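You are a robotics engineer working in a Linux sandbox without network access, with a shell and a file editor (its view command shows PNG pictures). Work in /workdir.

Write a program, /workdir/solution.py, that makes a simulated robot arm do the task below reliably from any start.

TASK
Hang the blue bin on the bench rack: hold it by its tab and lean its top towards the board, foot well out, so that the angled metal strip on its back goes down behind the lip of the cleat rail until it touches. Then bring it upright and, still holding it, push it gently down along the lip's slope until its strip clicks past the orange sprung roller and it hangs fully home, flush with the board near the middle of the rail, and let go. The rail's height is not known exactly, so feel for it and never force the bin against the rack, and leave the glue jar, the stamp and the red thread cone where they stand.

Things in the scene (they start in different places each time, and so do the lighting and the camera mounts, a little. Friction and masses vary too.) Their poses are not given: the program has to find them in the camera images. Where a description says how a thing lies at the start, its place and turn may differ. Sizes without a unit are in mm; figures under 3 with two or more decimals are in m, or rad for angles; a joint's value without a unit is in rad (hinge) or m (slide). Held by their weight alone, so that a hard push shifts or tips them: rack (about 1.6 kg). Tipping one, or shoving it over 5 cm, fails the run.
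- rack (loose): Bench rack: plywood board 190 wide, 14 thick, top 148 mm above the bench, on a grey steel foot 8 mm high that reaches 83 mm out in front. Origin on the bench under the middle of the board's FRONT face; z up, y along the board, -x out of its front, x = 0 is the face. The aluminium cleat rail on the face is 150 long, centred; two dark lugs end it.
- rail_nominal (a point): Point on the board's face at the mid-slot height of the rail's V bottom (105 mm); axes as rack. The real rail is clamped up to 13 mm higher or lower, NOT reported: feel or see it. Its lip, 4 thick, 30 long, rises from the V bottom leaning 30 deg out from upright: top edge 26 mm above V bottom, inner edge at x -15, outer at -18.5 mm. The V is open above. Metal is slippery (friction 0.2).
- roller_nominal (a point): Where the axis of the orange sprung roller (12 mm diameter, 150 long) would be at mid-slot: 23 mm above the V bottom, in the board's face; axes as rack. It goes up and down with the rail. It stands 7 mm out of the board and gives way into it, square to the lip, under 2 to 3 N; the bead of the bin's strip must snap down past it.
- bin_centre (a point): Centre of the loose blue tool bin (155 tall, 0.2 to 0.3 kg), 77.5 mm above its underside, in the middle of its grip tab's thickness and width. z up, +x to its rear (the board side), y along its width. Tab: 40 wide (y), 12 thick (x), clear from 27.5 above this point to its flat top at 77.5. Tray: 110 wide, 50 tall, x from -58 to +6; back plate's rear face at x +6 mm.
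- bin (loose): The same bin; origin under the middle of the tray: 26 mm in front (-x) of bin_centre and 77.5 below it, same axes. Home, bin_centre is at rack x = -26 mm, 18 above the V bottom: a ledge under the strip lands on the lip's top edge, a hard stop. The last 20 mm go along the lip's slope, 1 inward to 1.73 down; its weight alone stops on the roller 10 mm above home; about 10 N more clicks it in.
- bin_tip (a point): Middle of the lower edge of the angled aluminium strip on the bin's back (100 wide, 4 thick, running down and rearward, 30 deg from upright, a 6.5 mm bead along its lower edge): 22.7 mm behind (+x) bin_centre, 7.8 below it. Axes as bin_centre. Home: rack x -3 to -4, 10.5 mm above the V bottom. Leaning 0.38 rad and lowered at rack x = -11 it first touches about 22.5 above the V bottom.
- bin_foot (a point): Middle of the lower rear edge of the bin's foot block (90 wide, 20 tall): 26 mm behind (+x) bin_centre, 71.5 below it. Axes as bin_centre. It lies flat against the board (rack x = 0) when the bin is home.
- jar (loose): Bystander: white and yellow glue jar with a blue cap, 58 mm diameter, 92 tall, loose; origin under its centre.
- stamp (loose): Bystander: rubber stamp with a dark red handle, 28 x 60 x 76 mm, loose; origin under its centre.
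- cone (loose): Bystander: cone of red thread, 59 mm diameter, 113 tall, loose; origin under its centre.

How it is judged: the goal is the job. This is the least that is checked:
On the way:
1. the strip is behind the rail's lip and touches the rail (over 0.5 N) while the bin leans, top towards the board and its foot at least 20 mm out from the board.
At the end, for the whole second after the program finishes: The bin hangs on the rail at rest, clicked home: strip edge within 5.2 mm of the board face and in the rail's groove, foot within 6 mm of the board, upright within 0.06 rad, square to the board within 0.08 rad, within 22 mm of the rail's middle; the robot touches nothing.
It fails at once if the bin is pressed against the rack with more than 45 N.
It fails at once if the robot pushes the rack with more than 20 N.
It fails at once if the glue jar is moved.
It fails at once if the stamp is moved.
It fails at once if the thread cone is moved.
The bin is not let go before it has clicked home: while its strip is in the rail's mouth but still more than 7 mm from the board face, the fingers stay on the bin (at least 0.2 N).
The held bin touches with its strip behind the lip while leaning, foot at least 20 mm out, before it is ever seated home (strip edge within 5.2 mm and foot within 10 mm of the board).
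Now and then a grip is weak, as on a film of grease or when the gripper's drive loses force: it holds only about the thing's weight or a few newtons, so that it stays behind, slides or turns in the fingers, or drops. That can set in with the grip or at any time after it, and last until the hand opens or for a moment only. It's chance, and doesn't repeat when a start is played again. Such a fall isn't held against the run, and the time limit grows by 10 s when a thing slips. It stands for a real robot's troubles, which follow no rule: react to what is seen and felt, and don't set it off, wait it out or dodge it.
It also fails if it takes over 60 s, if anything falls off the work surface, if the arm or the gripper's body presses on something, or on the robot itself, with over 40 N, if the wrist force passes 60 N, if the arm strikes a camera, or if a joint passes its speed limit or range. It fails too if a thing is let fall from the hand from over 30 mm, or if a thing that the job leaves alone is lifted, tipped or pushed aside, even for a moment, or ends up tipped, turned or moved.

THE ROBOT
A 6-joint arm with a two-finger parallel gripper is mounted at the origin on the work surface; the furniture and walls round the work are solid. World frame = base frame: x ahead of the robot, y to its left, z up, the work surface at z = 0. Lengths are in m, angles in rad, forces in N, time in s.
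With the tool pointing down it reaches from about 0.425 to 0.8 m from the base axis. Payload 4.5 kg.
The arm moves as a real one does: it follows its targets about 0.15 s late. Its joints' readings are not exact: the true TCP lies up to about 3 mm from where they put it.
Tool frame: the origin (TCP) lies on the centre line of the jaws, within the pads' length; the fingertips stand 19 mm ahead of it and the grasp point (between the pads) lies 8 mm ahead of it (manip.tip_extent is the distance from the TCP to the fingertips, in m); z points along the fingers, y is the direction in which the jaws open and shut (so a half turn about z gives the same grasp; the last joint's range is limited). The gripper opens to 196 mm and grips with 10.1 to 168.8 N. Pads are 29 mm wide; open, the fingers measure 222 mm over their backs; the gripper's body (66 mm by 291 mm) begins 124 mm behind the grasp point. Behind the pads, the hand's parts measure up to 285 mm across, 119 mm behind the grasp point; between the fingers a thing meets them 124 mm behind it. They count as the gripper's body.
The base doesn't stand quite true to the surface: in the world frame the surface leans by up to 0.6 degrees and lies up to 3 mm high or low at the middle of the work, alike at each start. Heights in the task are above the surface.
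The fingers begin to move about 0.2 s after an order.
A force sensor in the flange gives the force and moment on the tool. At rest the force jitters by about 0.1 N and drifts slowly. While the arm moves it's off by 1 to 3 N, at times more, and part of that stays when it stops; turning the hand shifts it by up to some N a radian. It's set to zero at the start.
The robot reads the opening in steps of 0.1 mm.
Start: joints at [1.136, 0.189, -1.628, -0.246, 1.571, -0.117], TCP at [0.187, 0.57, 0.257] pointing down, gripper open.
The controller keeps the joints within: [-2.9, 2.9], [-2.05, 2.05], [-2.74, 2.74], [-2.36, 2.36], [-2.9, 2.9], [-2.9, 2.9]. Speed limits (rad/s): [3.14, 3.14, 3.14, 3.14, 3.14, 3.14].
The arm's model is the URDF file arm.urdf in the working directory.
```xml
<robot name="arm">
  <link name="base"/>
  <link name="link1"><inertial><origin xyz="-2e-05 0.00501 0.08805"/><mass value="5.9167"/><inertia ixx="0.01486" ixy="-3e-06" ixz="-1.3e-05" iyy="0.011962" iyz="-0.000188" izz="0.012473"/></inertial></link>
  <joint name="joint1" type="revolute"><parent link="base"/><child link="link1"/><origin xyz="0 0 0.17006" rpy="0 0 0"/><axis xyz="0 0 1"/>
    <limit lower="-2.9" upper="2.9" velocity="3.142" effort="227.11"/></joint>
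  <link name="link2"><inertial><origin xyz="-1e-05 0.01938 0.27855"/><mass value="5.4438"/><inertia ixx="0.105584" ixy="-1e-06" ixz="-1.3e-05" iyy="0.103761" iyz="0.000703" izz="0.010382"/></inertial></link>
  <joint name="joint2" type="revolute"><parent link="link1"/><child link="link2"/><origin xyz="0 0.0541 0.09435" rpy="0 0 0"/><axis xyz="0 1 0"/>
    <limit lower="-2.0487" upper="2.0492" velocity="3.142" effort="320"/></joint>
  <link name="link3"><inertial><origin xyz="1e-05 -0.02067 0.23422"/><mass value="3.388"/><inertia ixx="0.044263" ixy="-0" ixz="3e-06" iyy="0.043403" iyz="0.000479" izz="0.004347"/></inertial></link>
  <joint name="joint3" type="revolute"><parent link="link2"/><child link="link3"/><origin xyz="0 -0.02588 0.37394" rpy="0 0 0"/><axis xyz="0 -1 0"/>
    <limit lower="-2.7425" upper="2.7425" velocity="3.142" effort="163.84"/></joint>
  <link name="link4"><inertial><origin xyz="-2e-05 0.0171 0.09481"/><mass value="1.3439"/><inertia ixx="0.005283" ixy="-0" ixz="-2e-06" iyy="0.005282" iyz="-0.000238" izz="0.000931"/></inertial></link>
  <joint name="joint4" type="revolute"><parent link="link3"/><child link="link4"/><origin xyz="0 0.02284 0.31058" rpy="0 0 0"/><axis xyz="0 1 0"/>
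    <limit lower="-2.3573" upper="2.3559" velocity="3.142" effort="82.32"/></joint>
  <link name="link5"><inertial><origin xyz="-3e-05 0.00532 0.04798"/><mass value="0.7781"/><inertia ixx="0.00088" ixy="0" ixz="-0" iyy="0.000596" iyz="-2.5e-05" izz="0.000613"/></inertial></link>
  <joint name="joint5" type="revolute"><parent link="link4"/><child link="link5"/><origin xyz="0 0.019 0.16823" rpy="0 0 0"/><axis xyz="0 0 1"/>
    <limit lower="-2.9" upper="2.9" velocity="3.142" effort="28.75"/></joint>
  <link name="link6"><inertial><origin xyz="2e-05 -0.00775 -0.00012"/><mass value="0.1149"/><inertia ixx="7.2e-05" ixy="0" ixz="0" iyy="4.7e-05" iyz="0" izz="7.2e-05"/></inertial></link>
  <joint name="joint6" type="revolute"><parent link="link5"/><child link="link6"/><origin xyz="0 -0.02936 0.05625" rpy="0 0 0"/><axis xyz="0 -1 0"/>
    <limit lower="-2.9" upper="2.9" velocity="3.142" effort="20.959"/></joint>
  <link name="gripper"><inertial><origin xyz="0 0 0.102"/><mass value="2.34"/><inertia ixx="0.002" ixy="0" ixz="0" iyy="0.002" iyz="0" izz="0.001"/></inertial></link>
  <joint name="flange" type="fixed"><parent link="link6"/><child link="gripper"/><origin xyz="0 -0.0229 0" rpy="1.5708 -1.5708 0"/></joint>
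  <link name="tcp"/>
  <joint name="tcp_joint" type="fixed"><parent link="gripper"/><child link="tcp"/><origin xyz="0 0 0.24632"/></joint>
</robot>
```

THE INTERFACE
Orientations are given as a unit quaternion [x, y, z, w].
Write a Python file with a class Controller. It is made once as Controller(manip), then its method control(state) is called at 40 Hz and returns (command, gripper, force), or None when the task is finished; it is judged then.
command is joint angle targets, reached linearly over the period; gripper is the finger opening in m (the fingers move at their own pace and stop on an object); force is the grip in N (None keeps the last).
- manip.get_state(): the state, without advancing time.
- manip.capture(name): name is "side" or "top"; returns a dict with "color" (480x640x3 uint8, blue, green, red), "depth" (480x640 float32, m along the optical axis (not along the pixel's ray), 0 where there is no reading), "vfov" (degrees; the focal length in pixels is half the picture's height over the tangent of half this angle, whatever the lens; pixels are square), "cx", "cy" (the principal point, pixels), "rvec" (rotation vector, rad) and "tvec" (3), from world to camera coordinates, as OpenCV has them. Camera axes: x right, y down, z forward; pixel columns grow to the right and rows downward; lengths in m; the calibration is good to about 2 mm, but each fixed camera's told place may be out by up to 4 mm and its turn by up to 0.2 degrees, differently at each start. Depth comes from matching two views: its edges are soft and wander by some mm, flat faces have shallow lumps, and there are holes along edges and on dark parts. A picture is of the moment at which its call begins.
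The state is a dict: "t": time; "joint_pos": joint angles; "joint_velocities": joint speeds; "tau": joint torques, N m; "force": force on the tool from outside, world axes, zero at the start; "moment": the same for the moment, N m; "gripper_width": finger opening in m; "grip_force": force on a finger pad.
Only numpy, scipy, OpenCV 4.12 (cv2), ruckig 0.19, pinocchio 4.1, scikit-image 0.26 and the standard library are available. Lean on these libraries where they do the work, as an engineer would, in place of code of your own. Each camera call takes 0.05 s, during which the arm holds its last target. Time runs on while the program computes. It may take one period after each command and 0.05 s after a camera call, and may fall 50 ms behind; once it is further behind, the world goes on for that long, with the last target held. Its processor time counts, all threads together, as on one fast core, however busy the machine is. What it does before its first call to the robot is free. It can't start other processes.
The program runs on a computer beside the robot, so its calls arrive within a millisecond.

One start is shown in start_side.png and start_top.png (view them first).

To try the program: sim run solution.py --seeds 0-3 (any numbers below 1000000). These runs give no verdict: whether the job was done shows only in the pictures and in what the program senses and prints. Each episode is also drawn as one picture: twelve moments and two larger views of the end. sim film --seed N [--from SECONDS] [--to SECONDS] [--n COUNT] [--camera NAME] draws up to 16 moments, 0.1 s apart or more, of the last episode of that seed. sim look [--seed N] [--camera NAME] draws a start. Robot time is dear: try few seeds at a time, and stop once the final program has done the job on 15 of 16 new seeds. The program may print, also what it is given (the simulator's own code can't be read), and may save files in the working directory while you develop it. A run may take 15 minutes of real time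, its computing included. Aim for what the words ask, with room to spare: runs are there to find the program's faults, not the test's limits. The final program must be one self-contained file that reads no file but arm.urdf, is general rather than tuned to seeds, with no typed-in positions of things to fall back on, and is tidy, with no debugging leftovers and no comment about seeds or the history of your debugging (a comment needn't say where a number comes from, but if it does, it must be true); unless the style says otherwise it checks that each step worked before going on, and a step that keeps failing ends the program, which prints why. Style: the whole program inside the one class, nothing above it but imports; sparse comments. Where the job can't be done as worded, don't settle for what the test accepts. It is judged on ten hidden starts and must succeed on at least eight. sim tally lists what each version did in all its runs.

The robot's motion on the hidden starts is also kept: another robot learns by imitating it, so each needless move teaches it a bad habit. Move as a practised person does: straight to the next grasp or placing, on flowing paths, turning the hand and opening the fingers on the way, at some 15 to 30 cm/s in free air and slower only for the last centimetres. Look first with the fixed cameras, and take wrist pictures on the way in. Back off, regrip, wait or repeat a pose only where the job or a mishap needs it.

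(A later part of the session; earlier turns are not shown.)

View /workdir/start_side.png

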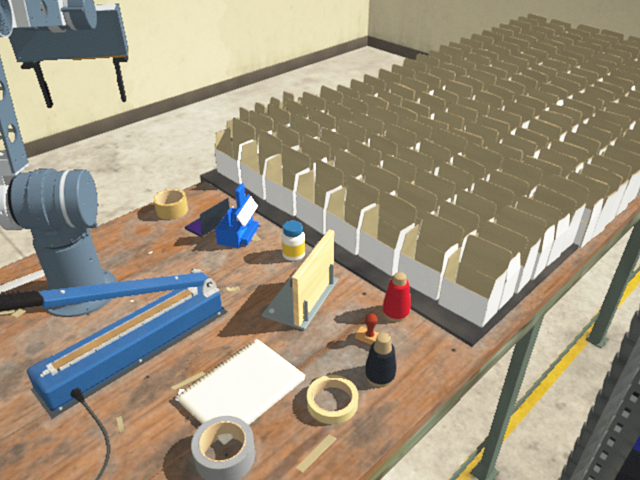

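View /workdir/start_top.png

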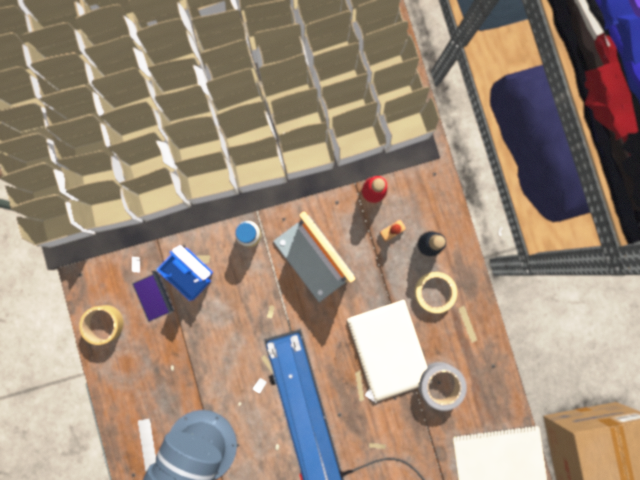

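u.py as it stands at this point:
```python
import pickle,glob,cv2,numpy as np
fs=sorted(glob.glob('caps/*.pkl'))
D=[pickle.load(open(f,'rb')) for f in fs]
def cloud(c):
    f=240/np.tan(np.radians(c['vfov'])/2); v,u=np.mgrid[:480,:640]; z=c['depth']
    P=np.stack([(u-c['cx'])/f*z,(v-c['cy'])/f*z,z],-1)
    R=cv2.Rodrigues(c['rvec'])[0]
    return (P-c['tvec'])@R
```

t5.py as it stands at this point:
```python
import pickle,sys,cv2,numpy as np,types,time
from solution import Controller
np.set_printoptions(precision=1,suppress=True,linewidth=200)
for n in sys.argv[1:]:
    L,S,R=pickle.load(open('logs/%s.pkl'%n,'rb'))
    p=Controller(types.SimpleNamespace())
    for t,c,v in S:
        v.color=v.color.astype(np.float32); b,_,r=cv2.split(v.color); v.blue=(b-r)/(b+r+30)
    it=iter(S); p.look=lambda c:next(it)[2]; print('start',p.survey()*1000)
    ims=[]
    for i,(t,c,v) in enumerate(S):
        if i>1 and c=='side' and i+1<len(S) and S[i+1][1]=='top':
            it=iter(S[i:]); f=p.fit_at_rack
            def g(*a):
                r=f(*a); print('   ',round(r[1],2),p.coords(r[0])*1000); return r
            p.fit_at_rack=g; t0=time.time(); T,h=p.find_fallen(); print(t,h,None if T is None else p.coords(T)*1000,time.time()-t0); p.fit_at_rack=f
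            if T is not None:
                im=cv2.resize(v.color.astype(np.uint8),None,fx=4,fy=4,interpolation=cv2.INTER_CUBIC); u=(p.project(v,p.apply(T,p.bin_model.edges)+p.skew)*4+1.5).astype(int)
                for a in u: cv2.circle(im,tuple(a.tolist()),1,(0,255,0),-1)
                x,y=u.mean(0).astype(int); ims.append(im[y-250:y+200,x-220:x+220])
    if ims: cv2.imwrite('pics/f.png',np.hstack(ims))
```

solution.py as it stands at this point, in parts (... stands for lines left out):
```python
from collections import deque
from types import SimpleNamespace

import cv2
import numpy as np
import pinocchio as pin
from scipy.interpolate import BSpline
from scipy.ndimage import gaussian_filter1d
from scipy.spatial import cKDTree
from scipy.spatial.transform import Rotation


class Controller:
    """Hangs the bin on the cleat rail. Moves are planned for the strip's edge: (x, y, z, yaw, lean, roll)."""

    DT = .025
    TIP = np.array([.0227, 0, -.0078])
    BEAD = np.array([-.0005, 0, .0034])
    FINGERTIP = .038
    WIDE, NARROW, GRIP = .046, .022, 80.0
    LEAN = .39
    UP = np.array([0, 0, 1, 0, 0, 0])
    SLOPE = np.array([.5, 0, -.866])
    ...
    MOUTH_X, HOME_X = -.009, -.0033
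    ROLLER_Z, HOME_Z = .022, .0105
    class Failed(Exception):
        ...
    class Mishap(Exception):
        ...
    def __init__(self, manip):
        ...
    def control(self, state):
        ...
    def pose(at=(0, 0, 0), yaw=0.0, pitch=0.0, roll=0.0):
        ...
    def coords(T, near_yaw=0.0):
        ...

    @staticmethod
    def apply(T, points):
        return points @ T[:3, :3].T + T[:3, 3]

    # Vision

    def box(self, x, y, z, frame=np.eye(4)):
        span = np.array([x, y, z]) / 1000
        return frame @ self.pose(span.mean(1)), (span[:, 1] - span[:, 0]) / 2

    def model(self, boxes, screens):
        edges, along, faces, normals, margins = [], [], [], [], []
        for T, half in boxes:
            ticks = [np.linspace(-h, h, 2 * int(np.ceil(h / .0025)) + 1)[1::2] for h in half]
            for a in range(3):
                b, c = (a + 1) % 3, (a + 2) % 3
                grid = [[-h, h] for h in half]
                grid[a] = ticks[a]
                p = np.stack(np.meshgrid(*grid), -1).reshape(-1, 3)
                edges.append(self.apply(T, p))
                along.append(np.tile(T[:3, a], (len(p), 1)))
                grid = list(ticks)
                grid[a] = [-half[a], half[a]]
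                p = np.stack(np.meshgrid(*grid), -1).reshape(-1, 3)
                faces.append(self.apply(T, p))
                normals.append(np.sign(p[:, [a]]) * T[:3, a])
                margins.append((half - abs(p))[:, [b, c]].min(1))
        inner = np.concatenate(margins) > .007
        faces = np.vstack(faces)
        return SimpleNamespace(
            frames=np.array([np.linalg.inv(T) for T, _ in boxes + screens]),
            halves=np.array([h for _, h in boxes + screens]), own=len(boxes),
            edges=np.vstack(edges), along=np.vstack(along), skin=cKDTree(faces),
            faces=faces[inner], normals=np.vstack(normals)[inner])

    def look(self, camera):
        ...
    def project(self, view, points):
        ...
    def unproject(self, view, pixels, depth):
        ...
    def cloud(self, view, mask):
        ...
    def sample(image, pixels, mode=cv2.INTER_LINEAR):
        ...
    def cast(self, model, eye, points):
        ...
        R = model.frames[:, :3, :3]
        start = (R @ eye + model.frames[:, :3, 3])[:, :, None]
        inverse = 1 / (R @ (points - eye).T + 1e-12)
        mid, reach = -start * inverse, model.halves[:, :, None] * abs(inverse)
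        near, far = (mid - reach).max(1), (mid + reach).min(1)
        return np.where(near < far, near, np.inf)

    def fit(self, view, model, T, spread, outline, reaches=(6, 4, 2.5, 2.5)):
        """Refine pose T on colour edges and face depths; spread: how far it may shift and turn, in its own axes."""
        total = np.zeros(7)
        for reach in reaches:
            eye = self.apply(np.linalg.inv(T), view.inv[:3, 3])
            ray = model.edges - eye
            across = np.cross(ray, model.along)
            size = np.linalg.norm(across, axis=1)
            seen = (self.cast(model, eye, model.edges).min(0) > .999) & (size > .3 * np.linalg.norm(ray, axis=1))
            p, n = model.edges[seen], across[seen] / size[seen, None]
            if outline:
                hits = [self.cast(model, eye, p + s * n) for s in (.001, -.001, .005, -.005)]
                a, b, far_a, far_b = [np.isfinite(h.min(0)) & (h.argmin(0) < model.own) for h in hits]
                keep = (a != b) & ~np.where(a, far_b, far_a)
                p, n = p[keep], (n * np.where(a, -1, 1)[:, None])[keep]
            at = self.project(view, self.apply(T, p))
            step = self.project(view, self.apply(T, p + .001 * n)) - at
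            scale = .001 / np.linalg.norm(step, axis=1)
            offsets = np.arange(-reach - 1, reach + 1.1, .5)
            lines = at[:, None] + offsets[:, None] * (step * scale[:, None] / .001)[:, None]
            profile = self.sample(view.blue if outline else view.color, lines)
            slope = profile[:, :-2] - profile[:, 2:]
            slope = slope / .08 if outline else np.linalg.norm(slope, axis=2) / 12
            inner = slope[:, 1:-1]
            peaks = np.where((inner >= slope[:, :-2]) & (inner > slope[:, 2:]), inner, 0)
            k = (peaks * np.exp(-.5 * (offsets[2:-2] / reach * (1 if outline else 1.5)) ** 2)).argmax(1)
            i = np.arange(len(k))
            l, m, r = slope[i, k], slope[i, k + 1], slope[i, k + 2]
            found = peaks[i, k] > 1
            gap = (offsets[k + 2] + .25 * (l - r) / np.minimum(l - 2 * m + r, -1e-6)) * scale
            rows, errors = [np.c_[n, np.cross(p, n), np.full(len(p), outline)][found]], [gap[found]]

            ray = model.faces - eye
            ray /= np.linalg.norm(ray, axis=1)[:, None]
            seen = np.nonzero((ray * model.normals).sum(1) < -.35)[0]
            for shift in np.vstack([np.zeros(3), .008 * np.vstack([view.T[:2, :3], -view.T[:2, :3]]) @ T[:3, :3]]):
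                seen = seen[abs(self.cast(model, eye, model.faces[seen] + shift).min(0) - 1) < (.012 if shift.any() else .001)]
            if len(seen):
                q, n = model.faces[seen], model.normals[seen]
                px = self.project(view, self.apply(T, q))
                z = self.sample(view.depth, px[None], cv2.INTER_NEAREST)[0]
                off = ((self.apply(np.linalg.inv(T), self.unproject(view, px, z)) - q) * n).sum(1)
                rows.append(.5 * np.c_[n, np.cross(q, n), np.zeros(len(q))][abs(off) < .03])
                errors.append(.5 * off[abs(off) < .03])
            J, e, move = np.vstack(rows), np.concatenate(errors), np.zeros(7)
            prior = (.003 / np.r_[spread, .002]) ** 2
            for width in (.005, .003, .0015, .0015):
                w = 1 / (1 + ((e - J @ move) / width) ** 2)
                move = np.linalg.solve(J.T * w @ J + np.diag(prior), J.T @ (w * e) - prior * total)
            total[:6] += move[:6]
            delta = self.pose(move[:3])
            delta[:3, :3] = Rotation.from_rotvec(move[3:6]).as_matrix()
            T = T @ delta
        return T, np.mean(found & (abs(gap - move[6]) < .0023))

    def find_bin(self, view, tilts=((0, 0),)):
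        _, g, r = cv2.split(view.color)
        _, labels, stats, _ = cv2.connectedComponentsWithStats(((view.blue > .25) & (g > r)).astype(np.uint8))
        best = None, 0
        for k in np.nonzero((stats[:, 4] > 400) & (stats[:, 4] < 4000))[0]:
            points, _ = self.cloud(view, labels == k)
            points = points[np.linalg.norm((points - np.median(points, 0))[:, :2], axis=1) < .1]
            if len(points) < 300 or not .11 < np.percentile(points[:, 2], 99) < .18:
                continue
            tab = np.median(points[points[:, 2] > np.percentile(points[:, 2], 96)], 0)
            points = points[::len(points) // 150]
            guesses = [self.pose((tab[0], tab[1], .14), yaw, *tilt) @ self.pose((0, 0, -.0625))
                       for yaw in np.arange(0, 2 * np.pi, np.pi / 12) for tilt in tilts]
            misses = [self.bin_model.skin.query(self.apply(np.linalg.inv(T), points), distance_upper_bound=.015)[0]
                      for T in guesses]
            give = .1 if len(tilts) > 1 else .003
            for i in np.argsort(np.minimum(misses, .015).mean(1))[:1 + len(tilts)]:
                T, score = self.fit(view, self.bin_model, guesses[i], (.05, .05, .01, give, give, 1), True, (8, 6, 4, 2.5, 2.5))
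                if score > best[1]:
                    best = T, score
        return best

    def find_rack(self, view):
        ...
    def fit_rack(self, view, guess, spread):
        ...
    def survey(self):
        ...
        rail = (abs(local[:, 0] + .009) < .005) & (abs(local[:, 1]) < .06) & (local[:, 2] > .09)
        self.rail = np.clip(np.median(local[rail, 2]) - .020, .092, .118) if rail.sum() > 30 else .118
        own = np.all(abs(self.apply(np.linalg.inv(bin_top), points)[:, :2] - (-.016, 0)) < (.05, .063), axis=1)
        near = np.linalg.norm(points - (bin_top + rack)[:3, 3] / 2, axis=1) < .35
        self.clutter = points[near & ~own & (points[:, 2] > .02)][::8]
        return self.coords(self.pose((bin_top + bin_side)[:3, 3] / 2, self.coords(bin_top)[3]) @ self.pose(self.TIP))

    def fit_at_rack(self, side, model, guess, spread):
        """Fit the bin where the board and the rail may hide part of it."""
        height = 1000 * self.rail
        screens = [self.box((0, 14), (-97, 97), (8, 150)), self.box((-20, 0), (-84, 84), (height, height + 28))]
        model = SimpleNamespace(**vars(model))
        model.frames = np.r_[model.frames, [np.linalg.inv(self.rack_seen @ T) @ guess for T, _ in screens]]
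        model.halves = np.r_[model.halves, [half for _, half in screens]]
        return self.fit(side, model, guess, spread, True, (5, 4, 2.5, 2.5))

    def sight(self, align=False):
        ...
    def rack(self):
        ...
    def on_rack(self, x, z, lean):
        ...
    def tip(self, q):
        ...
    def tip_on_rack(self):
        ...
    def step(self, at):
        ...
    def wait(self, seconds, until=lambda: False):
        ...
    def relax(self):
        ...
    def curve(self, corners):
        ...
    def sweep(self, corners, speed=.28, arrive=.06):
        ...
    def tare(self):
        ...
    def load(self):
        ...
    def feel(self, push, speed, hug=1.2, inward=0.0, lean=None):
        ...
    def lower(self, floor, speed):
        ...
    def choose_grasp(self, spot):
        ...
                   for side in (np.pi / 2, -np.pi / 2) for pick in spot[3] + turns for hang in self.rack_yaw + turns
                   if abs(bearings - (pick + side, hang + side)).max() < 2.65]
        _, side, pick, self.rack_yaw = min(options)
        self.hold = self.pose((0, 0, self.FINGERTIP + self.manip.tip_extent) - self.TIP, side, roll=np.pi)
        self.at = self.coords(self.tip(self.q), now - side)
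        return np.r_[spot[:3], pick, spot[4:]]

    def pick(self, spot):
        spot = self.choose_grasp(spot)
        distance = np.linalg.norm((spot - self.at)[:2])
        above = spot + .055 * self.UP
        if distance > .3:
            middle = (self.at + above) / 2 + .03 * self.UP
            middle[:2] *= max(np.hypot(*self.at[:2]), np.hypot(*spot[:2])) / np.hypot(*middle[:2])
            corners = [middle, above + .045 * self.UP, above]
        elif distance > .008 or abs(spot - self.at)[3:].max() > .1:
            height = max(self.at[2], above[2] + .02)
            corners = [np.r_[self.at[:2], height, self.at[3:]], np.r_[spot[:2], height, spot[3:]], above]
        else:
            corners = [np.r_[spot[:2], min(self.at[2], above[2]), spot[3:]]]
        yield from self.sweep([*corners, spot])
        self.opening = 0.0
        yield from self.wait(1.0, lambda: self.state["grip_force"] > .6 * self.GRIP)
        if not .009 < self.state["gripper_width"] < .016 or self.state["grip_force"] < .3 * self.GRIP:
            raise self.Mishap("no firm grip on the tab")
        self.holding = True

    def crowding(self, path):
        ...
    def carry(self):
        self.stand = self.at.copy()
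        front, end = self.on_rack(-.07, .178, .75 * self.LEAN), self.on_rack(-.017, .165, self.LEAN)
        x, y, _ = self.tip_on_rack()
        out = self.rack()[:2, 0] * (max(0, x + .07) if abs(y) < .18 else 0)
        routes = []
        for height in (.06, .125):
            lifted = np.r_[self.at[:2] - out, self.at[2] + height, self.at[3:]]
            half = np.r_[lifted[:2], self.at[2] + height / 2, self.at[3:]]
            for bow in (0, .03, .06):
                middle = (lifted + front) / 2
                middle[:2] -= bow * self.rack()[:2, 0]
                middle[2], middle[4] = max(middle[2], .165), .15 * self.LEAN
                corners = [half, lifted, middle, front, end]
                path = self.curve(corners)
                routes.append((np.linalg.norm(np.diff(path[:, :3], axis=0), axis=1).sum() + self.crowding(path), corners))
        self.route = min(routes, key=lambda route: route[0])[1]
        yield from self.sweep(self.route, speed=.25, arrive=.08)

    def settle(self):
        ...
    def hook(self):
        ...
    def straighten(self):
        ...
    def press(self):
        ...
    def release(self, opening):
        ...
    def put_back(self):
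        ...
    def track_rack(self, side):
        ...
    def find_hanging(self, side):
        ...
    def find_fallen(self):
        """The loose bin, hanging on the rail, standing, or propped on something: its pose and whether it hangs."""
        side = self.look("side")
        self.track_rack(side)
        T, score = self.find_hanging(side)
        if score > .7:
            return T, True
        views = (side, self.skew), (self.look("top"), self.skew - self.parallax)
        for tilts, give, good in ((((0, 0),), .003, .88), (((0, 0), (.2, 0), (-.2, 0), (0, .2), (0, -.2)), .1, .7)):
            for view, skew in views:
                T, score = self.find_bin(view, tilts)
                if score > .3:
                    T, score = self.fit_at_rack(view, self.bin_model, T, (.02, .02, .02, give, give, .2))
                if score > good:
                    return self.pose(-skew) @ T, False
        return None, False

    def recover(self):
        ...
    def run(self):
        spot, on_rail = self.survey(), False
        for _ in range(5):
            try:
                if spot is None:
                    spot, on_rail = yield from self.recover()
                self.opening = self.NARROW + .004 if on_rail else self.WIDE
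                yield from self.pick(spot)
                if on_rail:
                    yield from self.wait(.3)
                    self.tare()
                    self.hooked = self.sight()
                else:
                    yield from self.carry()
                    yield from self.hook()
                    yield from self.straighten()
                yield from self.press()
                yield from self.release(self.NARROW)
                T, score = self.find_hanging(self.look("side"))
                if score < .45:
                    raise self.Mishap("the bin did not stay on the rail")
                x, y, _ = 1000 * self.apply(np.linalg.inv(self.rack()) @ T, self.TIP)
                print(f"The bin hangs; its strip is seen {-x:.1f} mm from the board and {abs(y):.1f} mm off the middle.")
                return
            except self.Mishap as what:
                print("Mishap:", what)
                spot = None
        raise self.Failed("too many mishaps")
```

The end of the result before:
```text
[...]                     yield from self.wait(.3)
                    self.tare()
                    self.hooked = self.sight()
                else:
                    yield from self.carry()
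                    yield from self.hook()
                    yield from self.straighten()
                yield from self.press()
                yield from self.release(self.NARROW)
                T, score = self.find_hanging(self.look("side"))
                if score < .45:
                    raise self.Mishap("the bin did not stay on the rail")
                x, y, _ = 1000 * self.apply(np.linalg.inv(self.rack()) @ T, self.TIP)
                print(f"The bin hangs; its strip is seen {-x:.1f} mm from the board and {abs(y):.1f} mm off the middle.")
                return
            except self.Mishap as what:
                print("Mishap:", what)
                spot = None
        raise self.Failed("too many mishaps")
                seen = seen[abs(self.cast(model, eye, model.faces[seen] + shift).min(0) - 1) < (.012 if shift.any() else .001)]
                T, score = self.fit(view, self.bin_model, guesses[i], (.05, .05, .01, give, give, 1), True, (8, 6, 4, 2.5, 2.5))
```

```bash
cd /workdir; python3 t6.py > before.txt; python3 - <<'E'
s=open('solution.py').read()
def rep(a,b,n=1):
    global s
    assert s.count(a)==n,(s.count(a),a); s=s.replace(a,b)
def between(a,b,new):
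    global s
    i=s.index(a); j=s.index(b,i); s=s[:i]+new+s[j:]
between("    def fit(self","    def find_bin(",'''    def edge_gaps(self, view, model, T, outline, reach):
        """Visible edge points, their normals, how far off the picture's edge lies along each, and whether there is one."""
        eye = self.apply(np.linalg.inv(T), view.inv[:3, 3])
        ray = model.edges - eye
        across = np.cross(ray, model.along)
        size = np.linalg.norm(across, axis=1)
        seen = (self.cast(model, eye, model.edges).min(0) > .999) & (size > .3 * np.linalg.norm(ray, axis=1))
        p, n = model.edges[seen], across[seen] / size[seen, None]
        if outline:
            hits = [self.cast(model, eye, p + s * n) for s in (.001, -.001, .005, -.005)]
            a, b, far_a, far_b = [np.isfinite(h.min(0)) & (h.argmin(0) < model.own) for h in hits]
            keep = (a != b) & ~np.where(a, far_b, far_a)
            p, n = p[keep], (n * np.where(a, -1, 1)[:, None])[keep]
        if len(p) < 20:
            return None
        at = self.project(view, self.apply(T, p))
        step = self.project(view, self.apply(T, p + .001 * n)) - at
        scale = .001 / np.linalg.norm(step, axis=1)
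        offsets = np.arange(-reach - 1, reach + 1.1, .5)
        lines = at[:, None] + offsets[:, None] * (step * scale[:, None] / .001)[:, None]
        profile = self.sample(view.blue if outline else view.color, lines)
        slope = profile[:, :-2] - profile[:, 2:]
        slope = slope / .08 if outline else np.linalg.norm(slope, axis=2) / 12
        inner = slope[:, 1:-1]
        peaks = np.where((inner >= slope[:, :-2]) & (inner > slope[:, 2:]), inner, 0)
        k = (peaks * np.exp(-.5 * (offsets[2:-2] / reach * (1 if outline else 1.5)) ** 2)).argmax(1)
        i = np.arange(len(k))
        before, peak, after = slope[i, k], slope[i, k + 1], slope[i, k + 2]
        pixels = offsets[k + 2] + .25 * (before - after) / np.minimum(before - 2 * peak + after, -1e-6)
        return p, n, pixels * scale, peaks[i, k] > 1

    def face_gaps(self, view, model, T):
        """Face points well away from depth steps, their normals, and how far off the measured surface lies."""
        eye = self.apply(np.linalg.inv(T), view.inv[:3, 3])
        ray = model.faces - eye
        seen = np.nonzero((ray * model.normals).sum(1) < -.35 * np.linalg.norm(ray, axis=1))[0]
        for shift in np.vstack([np.zeros(3), view.T[:2, :3], -view.T[:2, :3]]) @ T[:3, :3] * .008:
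            reached = self.cast(model, eye, model.faces[seen] + shift).min(0)
            seen = seen[abs(reached - 1) < (.012 if shift.any() else .001)]
        p, n = model.faces[seen], model.normals[seen]
        pixels = self.project(view, self.apply(T, p))
        depth = self.sample(view.depth, pixels[None], cv2.INTER_NEAREST)[0] if len(p) else np.zeros(0)
        gap = ((self.apply(np.linalg.inv(T), self.unproject(view, pixels, depth)) - p) * n).sum(1)
        valid = abs(gap) < .03
        return p[valid], n[valid], gap[valid]

    def fit(self, view, model, T, spread, outline, reaches):
        """Refine pose T, which may shift and turn by `spread` in its own axes; also returns the share of edges met."""
        # The seventh unknown is how much fatter than the thing its blue outline looks.
        prior, total = (.003 / np.r_[spread, .002]) ** 2, np.zeros(7)
        for reach in reaches:
            edges = self.edge_gaps(view, model, T, outline, reach)
            if edges is None:
                return T, 0
            p, n, gap, found = edges
            q, m, off = self.face_gaps(view, model, T)
            J = np.r_[np.c_[n, np.cross(p, n), np.full(len(p), outline)][found],
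                      .5 * np.c_[m, np.cross(q, m), np.zeros(len(q))]]
            e, move = np.r_[gap[found], .5 * off], np.zeros(7)
            for width in (.005, .003, .0015, .0015):
                w = 1 / (1 + ((e - J @ move) / width) ** 2)
                move = np.linalg.solve(J.T * w @ J + np.diag(prior), J.T @ (w * e) - prior * total)
            total[:6] += move[:6]
            T = T @ pin.SE3(pin.exp3(move[3:6]), move[:3]).homogeneous
        return T, np.mean(found & (abs(gap - move[6]) < .0023))

''')
rep("from scipy.spatial.transform import Rotation\n","")
rep("    def model(self, boxes, screens):\n",'    def model(self, boxes, screens):\n        """Points on the edges and faces of boxes; screens are boxes that only hide things."""\n')
rep("""            for i in np.argsort(np.minimum(misses""","""            spread = (.05, .05, .01, give, give, 1)
            for i in np.argsort(np.minimum(misses""")
rep("guesses[i], (.05, .05, .01, give, give, 1), True","guesses[i], spread, True")
rep("def fit_at_rack(self, side,","def fit_at_rack(self, view,")
rep("return self.fit(side, model, guess","return self.fit(view, model, guess")
rep("    def box(self, x, y, z, frame=np.eye(4)):\n",'    def box(self, x, y, z, frame=np.eye(4)):\n        """Pose and half sizes of a box given by its spans in mm."""\n')
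open('solution.py','w').write(s)
E
python3 t6.py | diff - before.txt && echo same; sim run solution.py --seeds 200-207
```

```text
same
seed 200: ran (15.25 s, 0.15 s of it while the program computed)
  peaks (forces smoothed over 0.04 s; joint_speed as a share of its limit): {'wrist_N': 16.99, 'joint_speed': 0.38}
  printed:
    The bin hangs; its strip is seen 3.0 mm from the board and 0.7 mm off the middle.
seed 201: ran (14.98 s, 0.08 s of it while the program computed)
  peaks (forces smoothed over 0.04 s; joint_speed as a share of its limit): {'wrist_N': 13.12, 'joint_speed': 0.42}
  printed:
    The bin hangs; its strip is seen 1.3 mm from the board and 1.3 mm off the middle.
seed 202: ran (14.59 s, 0.09 s of it while the program computed)
  peaks (forces smoothed over 0.04 s; joint_speed as a share of its limit): {'wrist_N': 20.2, 'joint_speed': 0.34}
  printed:
    The bin hangs; its strip is seen 4.3 mm from the board and 0.5 mm off the middle.
seed 203: ran (15.14 s, 0.12 s of it while the program computed)
  peaks (forces smoothed over 0.04 s; joint_speed as a share of its limit): {'wrist_N': 15.85, 'joint_speed': 0.34}
  printed:
    The bin hangs; its strip is seen 4.9 mm from the board and 1.9 mm off the middle.
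seed 204: ran (14.92 s, 0.07 s of it while the program computed)
  peaks (forces smoothed over 0.04 s; joint_speed as a share of its limit): {'wrist_N': 16.17, 'joint_speed': 0.56}
  printed:
    The bin hangs; its strip is seen 4.0 mm from the board and 0.2 mm off the middle.
seed 205: ran (14.63 s, 0.08 s of it while the program computed)
  peaks (forces smoothed over 0.04 s; joint_speed as a share of its limit): {'wrist_N': 14.41, 'joint_speed': 0.59}
  printed:
    The bin hangs; its strip is seen 3.5 mm from the board and 1.7 mm off the middle.
seed 206: ran (14.74 s, 0.12 s of it while the program computed)
  peaks (forces smoothed over 0.04 s; joint_speed as a share of its limit): {'wrist_N': 13.88, 'joint_speed': 0.38}
  printed:
    The bin hangs; its strip is seen 3.3 mm from the board and 1.0 mm off the middle.
seed 207: ran (14.07 s, 0.09 s of it while the program computed)
  peaks (forces smoothed over 0.04 s; joint_speed as a share of its limit): {'wrist_N': 15.19, 'joint_speed': 0.4}
  printed:
    The bin hangs; its strip is seen 4.1 mm from the board and 0.4 mm off the middle.
seed 200 drawn, picture: /workdir/pics/film_64_200.png
seed 201 drawn, picture: /workdir/pics/film_64_201.png
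seed 202 drawn, picture: /workdir/pics/film_64_202.png
seed 203 drawn, picture: /workdir/pics/film_64_203.png
seed 204 drawn, picture: /workdir/pics/film_64_204.png
seed 205 drawn, picture: /workdir/pics/film_64_205.png
seed 206 drawn, picture: /workdir/pics/film_64_206.png
seed 207 drawn, picture: /workdir/pics/film_64_207.png
8 run
```

```bash
cd /workdir; sim run solution.py --seeds 208-215 | grep -v drawn; python3 - <<'E'
import cv2,glob,numpy as np
ims=[]
for s in range(200,216):
    im=cv2.imread(sorted(glob.glob('pics/film_*_%d.png'%s))[-1])
    first=cv2.resize(im[:225,:300],(600,450),interpolation=cv2.INTER_CUBIC); last=im[675:1125,600:]
    f=lambda a:cv2.resize(a[165:355,235:425],None,fx=1.3,fy=1.3,interpolation=cv2.INTER_CUBIC)
    t=np.hstack([f(first),f(last)]); cv2.putText(t,str(s),(4,18),0,.6,(0,255,255),2); ims.append(t)
cv2.imwrite('pics/f.png',np.vstack([np.hstack(ims[i:i+4]) for i in range(0,16,4)]))
E
```

View /workdir/pics/f.png

```text
seed 208: ran (15.22 s, 0.12 s of it while the program computed)
  peaks (forces smoothed over 0.04 s; joint_speed as a share of its limit): {'wrist_N': 16.38, 'joint_speed': 0.41}
  printed:
    The bin hangs; its strip is seen 2.7 mm from the board and 0.4 mm off the middle.
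seed 209: ran (15.03 s, 0.11 s of it while the program computed)
  peaks (forces smoothed over 0.04 s; joint_speed as a share of its limit): {'wrist_N': 13.73, 'joint_speed': 0.34}
  printed:
    The bin hangs; its strip is seen 0.1 mm from the board and 1.2 mm off the middle.
seed 210: ran (13.97 s, 0.09 s of it while the program computed)
  peaks (forces smoothed over 0.04 s; joint_speed as a share of its limit): {'wrist_N': 16.35, 'joint_speed': 0.48}
  printed:
    The bin hangs; its strip is seen 4.0 mm from the board and 0.2 mm off the middle.
seed 211: ran (15.11 s, 0.13 s of it while the program computed)
  peaks (forces smoothed over 0.04 s; joint_speed as a share of its limit): {'wrist_N': 17.01, 'joint_speed': 0.45}
  printed:
    The bin hangs; its strip is seen 3.8 mm from the board and 0.0 mm off the middle.
seed 212: ran (9.19 s, 0.09 s of it while the program computed)
  peaks (forces smoothed over 0.04 s; joint_speed as a share of its limit): {'wrist_N': 3.7, 'joint_speed': 0.29}
  printed:
    Mishap: the tab slid out of the fingers
    Stopped: the bin has fallen over or out of sight
seed 213: ran (16.34 s, 0.09 s of it while the program computed)
  peaks (forces smoothed over 0.04 s; joint_speed as a share of its limit): {'wrist_N': 16.26, 'joint_speed': 0.32}
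  printed:
    The bin hangs; its strip is seen 5.1 mm from the board and 2.2 mm off the middle.
seed 214: ran (14.17 s, 0.12 s of it while the program computed)
  peaks (forces smoothed over 0.04 s; joint_speed as a share of its limit): {'wrist_N': 16.67, 'joint_speed': 0.39}
  printed:
    The bin hangs; its strip is seen 2.7 mm from the board and 0.0 mm off the middle.
seed 215: ran (15.52 s, 0.09 s of it while the program computed)
  peaks (forces smoothed over 0.04 s; joint_speed as a share of its limit): {'wrist_N': 16.81, 'joint_speed': 0.46}
  printed:
    The bin hangs; its strip is seen 3.5 mm from the board and 1.3 mm off the middle.
8 run
```

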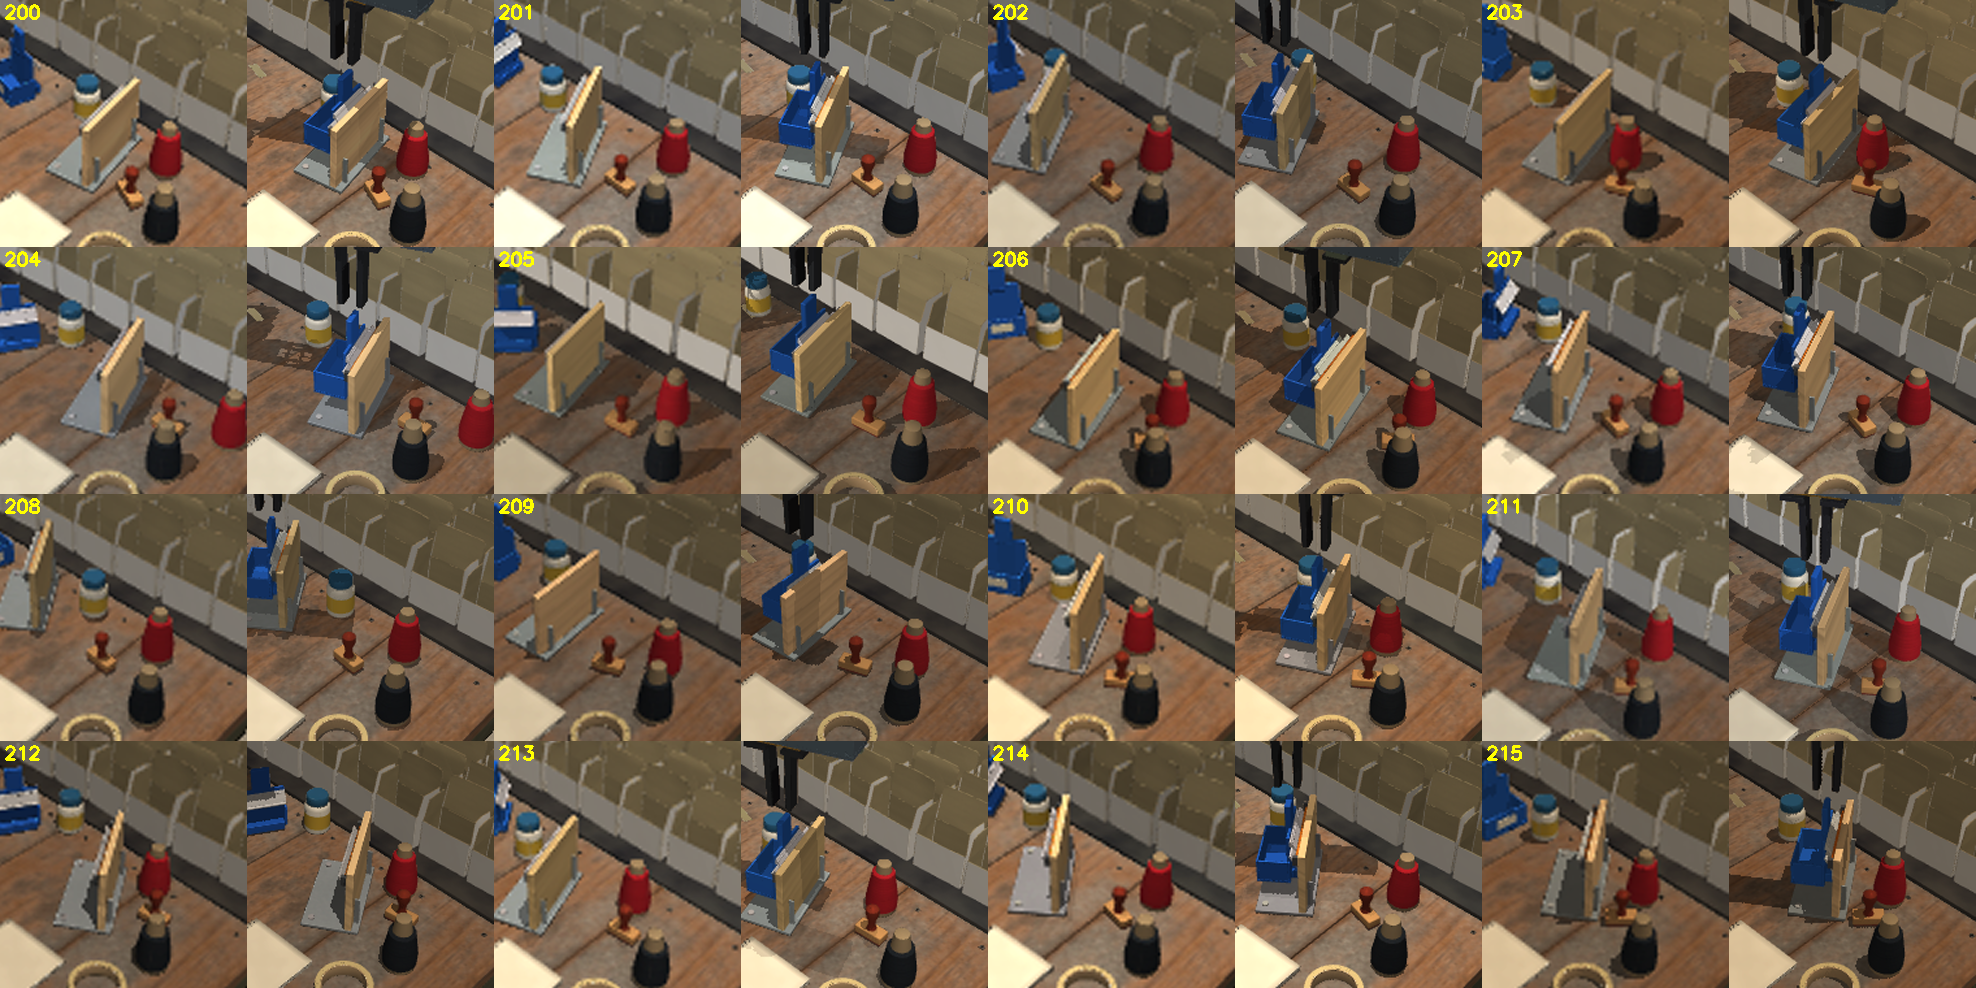

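```bash
cd /workdir; cat > t7.py <<'E'
from u import D
import numpy as np, types
from solution import Controller
np.set_printoptions(precision=1,suppress=True,linewidth=200,sign=' ',floatmode='fixed')
for i,d in enumerate(D):
    p=Controller(types.SimpleNamespace(capture=lambda n:d[n])); s=p.survey()
    blank=dict(d['top'],color=d['top']['color']*0)
    p.manip.capture=lambda n:d['side2'] if n=='side' else blank
    out=[]
    for off in ((.004,-.004,0,.05),(.1,.1,0,1)):
        p.stand=s+np.r_[off,0,0]
        T,h=p.find_fallen(); out.append(None if T is None else (p.coords(T@p.pose(p.TIP),s[3])-s)*1000)
    print(i,*out)
E
python3 t7.py | grep -c None
python3 - <<'E'
s=open('solution.py').read()
def rep(a,b,n=1):
    global s
    assert s.count(a)==n,(s.count(a),a); s=s.replace(a,b)
rep('''        _, labels, stats, _ = cv2.connectedComponentsWithStats(((view.blue > .25) & (g > r)).astype(np.uint8))
''','''        blue = (view.blue > .25) & (g > r)
        # Seen from behind, the strip cuts the blue in two.
        joined = cv2.morphologyEx(blue.astype(np.uint8), cv2.MORPH_CLOSE, np.ones((17, 1), np.uint8))
        _, labels, stats, _ = cv2.connectedComponentsWithStats(joined)
''')
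rep("(stats[:, 4] < 4000))[0]:\n            points, _ = self.cloud(view, labels == k)","(stats[:, 4] < 4000))[0]:\n            points, _ = self.cloud(view, blue & (labels == k))")
rep('''            return T, True
''','''            return T, True
        T = self.pose(self.stand[:3] + self.skew, *self.stand[3:]) @ self.pose(-self.TIP)
        for _ in range(2):
            T, score = self.fit_at_rack(side, self.bin_model, T, (.02, .02, .02, .003, .003, .2))
        if score > .8:
            return self.pose(-self.skew) @ T, False
''')
rep("        self.stand = self.at.copy()\n","")
rep("        spot = self.choose_grasp(spot)\n","        spot = self.choose_grasp(spot)\n        if not on_rail:\n            self.stand = spot\n")
rep("def pick(self, spot):\n","def pick(self, spot, on_rail):\n        self.opening = self.NARROW + .004 if on_rail else self.WIDE\n")
rep("                self.opening = self.NARROW + .004 if on_rail else self.WIDE\n                yield from self.pick(spot)","                yield from self.pick(spot, on_rail)")
open('solution.py','w').write(s)
E
python3 t7.py; python3 t6.py | cut -c1-78 | diff - <(cut -c1-78 before.txt)
```

```text
2
0 [ 0.3 -0.6 -0.3 -9.4  2.2  0.4] [ 0.3 -0.6 -0.3 -9.3  2.2  0.4]
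1 [-0.4  1.2 -0.3 11.7 -2.5 -0.6] [-0.4  1.2 -0.3 10.9 -2.5 -0.6]
2 [ 0.8  0.3 -0.5 -8.5  1.4  0.0] [ 0.8  0.3 -0.5 -8.5  1.4  0.0]
3 [ 0.6  0.8 -0.4 -2.4  0.4  3.5] [ 0.6  0.8 -0.4 -2.0  0.4  3.5]
4 [ 0.0  0.3 -0.4  0.4  2.1  1.5] [-0.0  0.3 -0.4  0.5  2.0  1.2]
5 [ 0.4  1.5 -1.3 -6.4  4.0 -0.1] [ 0.4  1.5 -1.3 -6.4  4.1 -0.2]
6 [  0.6   1.0   0.4  19.1   0.9   1.4] [  0.6   0.9   0.4  19.1   0.8   1.2]
7 [ -0.2  -2.6   1.3 -21.1   0.7   0.0] [ -0.2  -2.6   1.3 -21.1   0.8   0.0]
8 [ 0.6 -0.2 -0.5 -6.2  1.4  1.3] [ 0.6 -0.2 -0.5 -5.7  1.4  1.3]
9 [ 0.8  0.3  0.1 -4.2  2.7  0.0] [ 1.0  0.7 -0.9 -5.3 18.1 -6.7]
10 [ 0.1 -1.1  0.5  5.0 -2.5  1.5] [ 0.1 -1.1  0.5  5.4 -2.6  1.4]
11 [ 0.9  0.5 -0.5 -6.6  4.4  0.2] [  1.4   1.1  -2.1 -10.7  31.5 -15.4]
12 [ -0.1  -0.1  -1.0 -13.7   0.8  -1.5] [ -0.1  -0.1  -1.0 -13.6   0.7  -1.5]
13 [  0.6   0.6  -1.7 -13.3   0.9  -1.0] [  0.7   0.6  -1.7 -13.6   0.8  -1.0]
14 [ 0.2  1.0 -1.4 -2.3 -0.4 -0.2] [ 0.3  1.0 -1.4 -1.9 -0.4 -0.1]
15 [ 0.5  0.0  0.1 -1.0 -0.2  0.1] [ 0.5 -0.1  0.2 -1.4 -3.9 -1.7]
16 [ 0.3  1.9 -1.2 11.8 -1.2  1.4] [ 0.3  1.8 -1.2 11.5 -1.1  1.3]
17 [ 0.8 -0.3  1.0 21.3  2.0 -0.9] [ 0.9 -0.2  1.0 21.9  2.0 -0.9]
18 [ 0.3  0.6 -0.8 -5.0  1.5  1.2] [ 0.3  0.6 -0.8 -5.1  1.6  1.2]
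19 [ 0.6  0.7 -0.4  2.4 -2.6  0.1] [ 0.6  0.7 -0.4  2.7 -2.5  0.1]
20 [ 0.9  1.6 -1.5 22.3  1.4  0.0] [ 0.9  1.6 -1.5 22.8  1.3  0.1]
21 [ -0.4   0.6  -1.1 -10.0   0.6   0.4] [-0.4  0.6 -1.1 -9.8  0.6  0.4]
22 [  0.4  -0.5   0.1 -16.1   1.5   1.3] [  0.4  -0.5   0.1 -16.0   1.5   1.2]
23 [ 0.8  1.5 -0.8 -7.4  0.1 -0.2] [ 0.9  1.5 -0.8 -7.2  0.1 -0.2]
24 [ 0.8  1.4 -0.9 16.7  1.6  0.0] [ 0.7  1.4 -0.9 16.9  1.6  0.1]
25 [ 1.4  2.1 -1.5  5.4 -0.1  0.3] [ 1.4  2.2 -1.6  3.4 -0.1  1.0]
26 [ 0.2  0.0 -0.9 -5.5  0.7  1.0] [ 0.2  0.1 -0.9 -5.4  0.7  1.0]
27 [ -0.8  -0.9   0.2 -21.1  -1.8   0.6] [ -0.7  -0.9   0.1 -20.9  -1.8   0.4]
28 [  0.8  -1.2   0.2 -22.4  -2.0   0.2] [  0.8  -1.2   0.3 -21.8  -2.0   0.1]
29 [ 0.2  0.7 -0.8 10.8  2.2  0.4] [ 0.2  0.7 -0.8 11.3  2.1  0.4]
30 [ -0.8  -1.3   0.6 -20.9  -1.6   0.4] [ -0.8  -1.3   0.6 -21.1  -1.6   0.2]
31 [ 1.4  1.5 -1.1  7.9  1.0 -1.1] [ 1.4  1.5 -1.1  7.9  1.1 -1.1]
```

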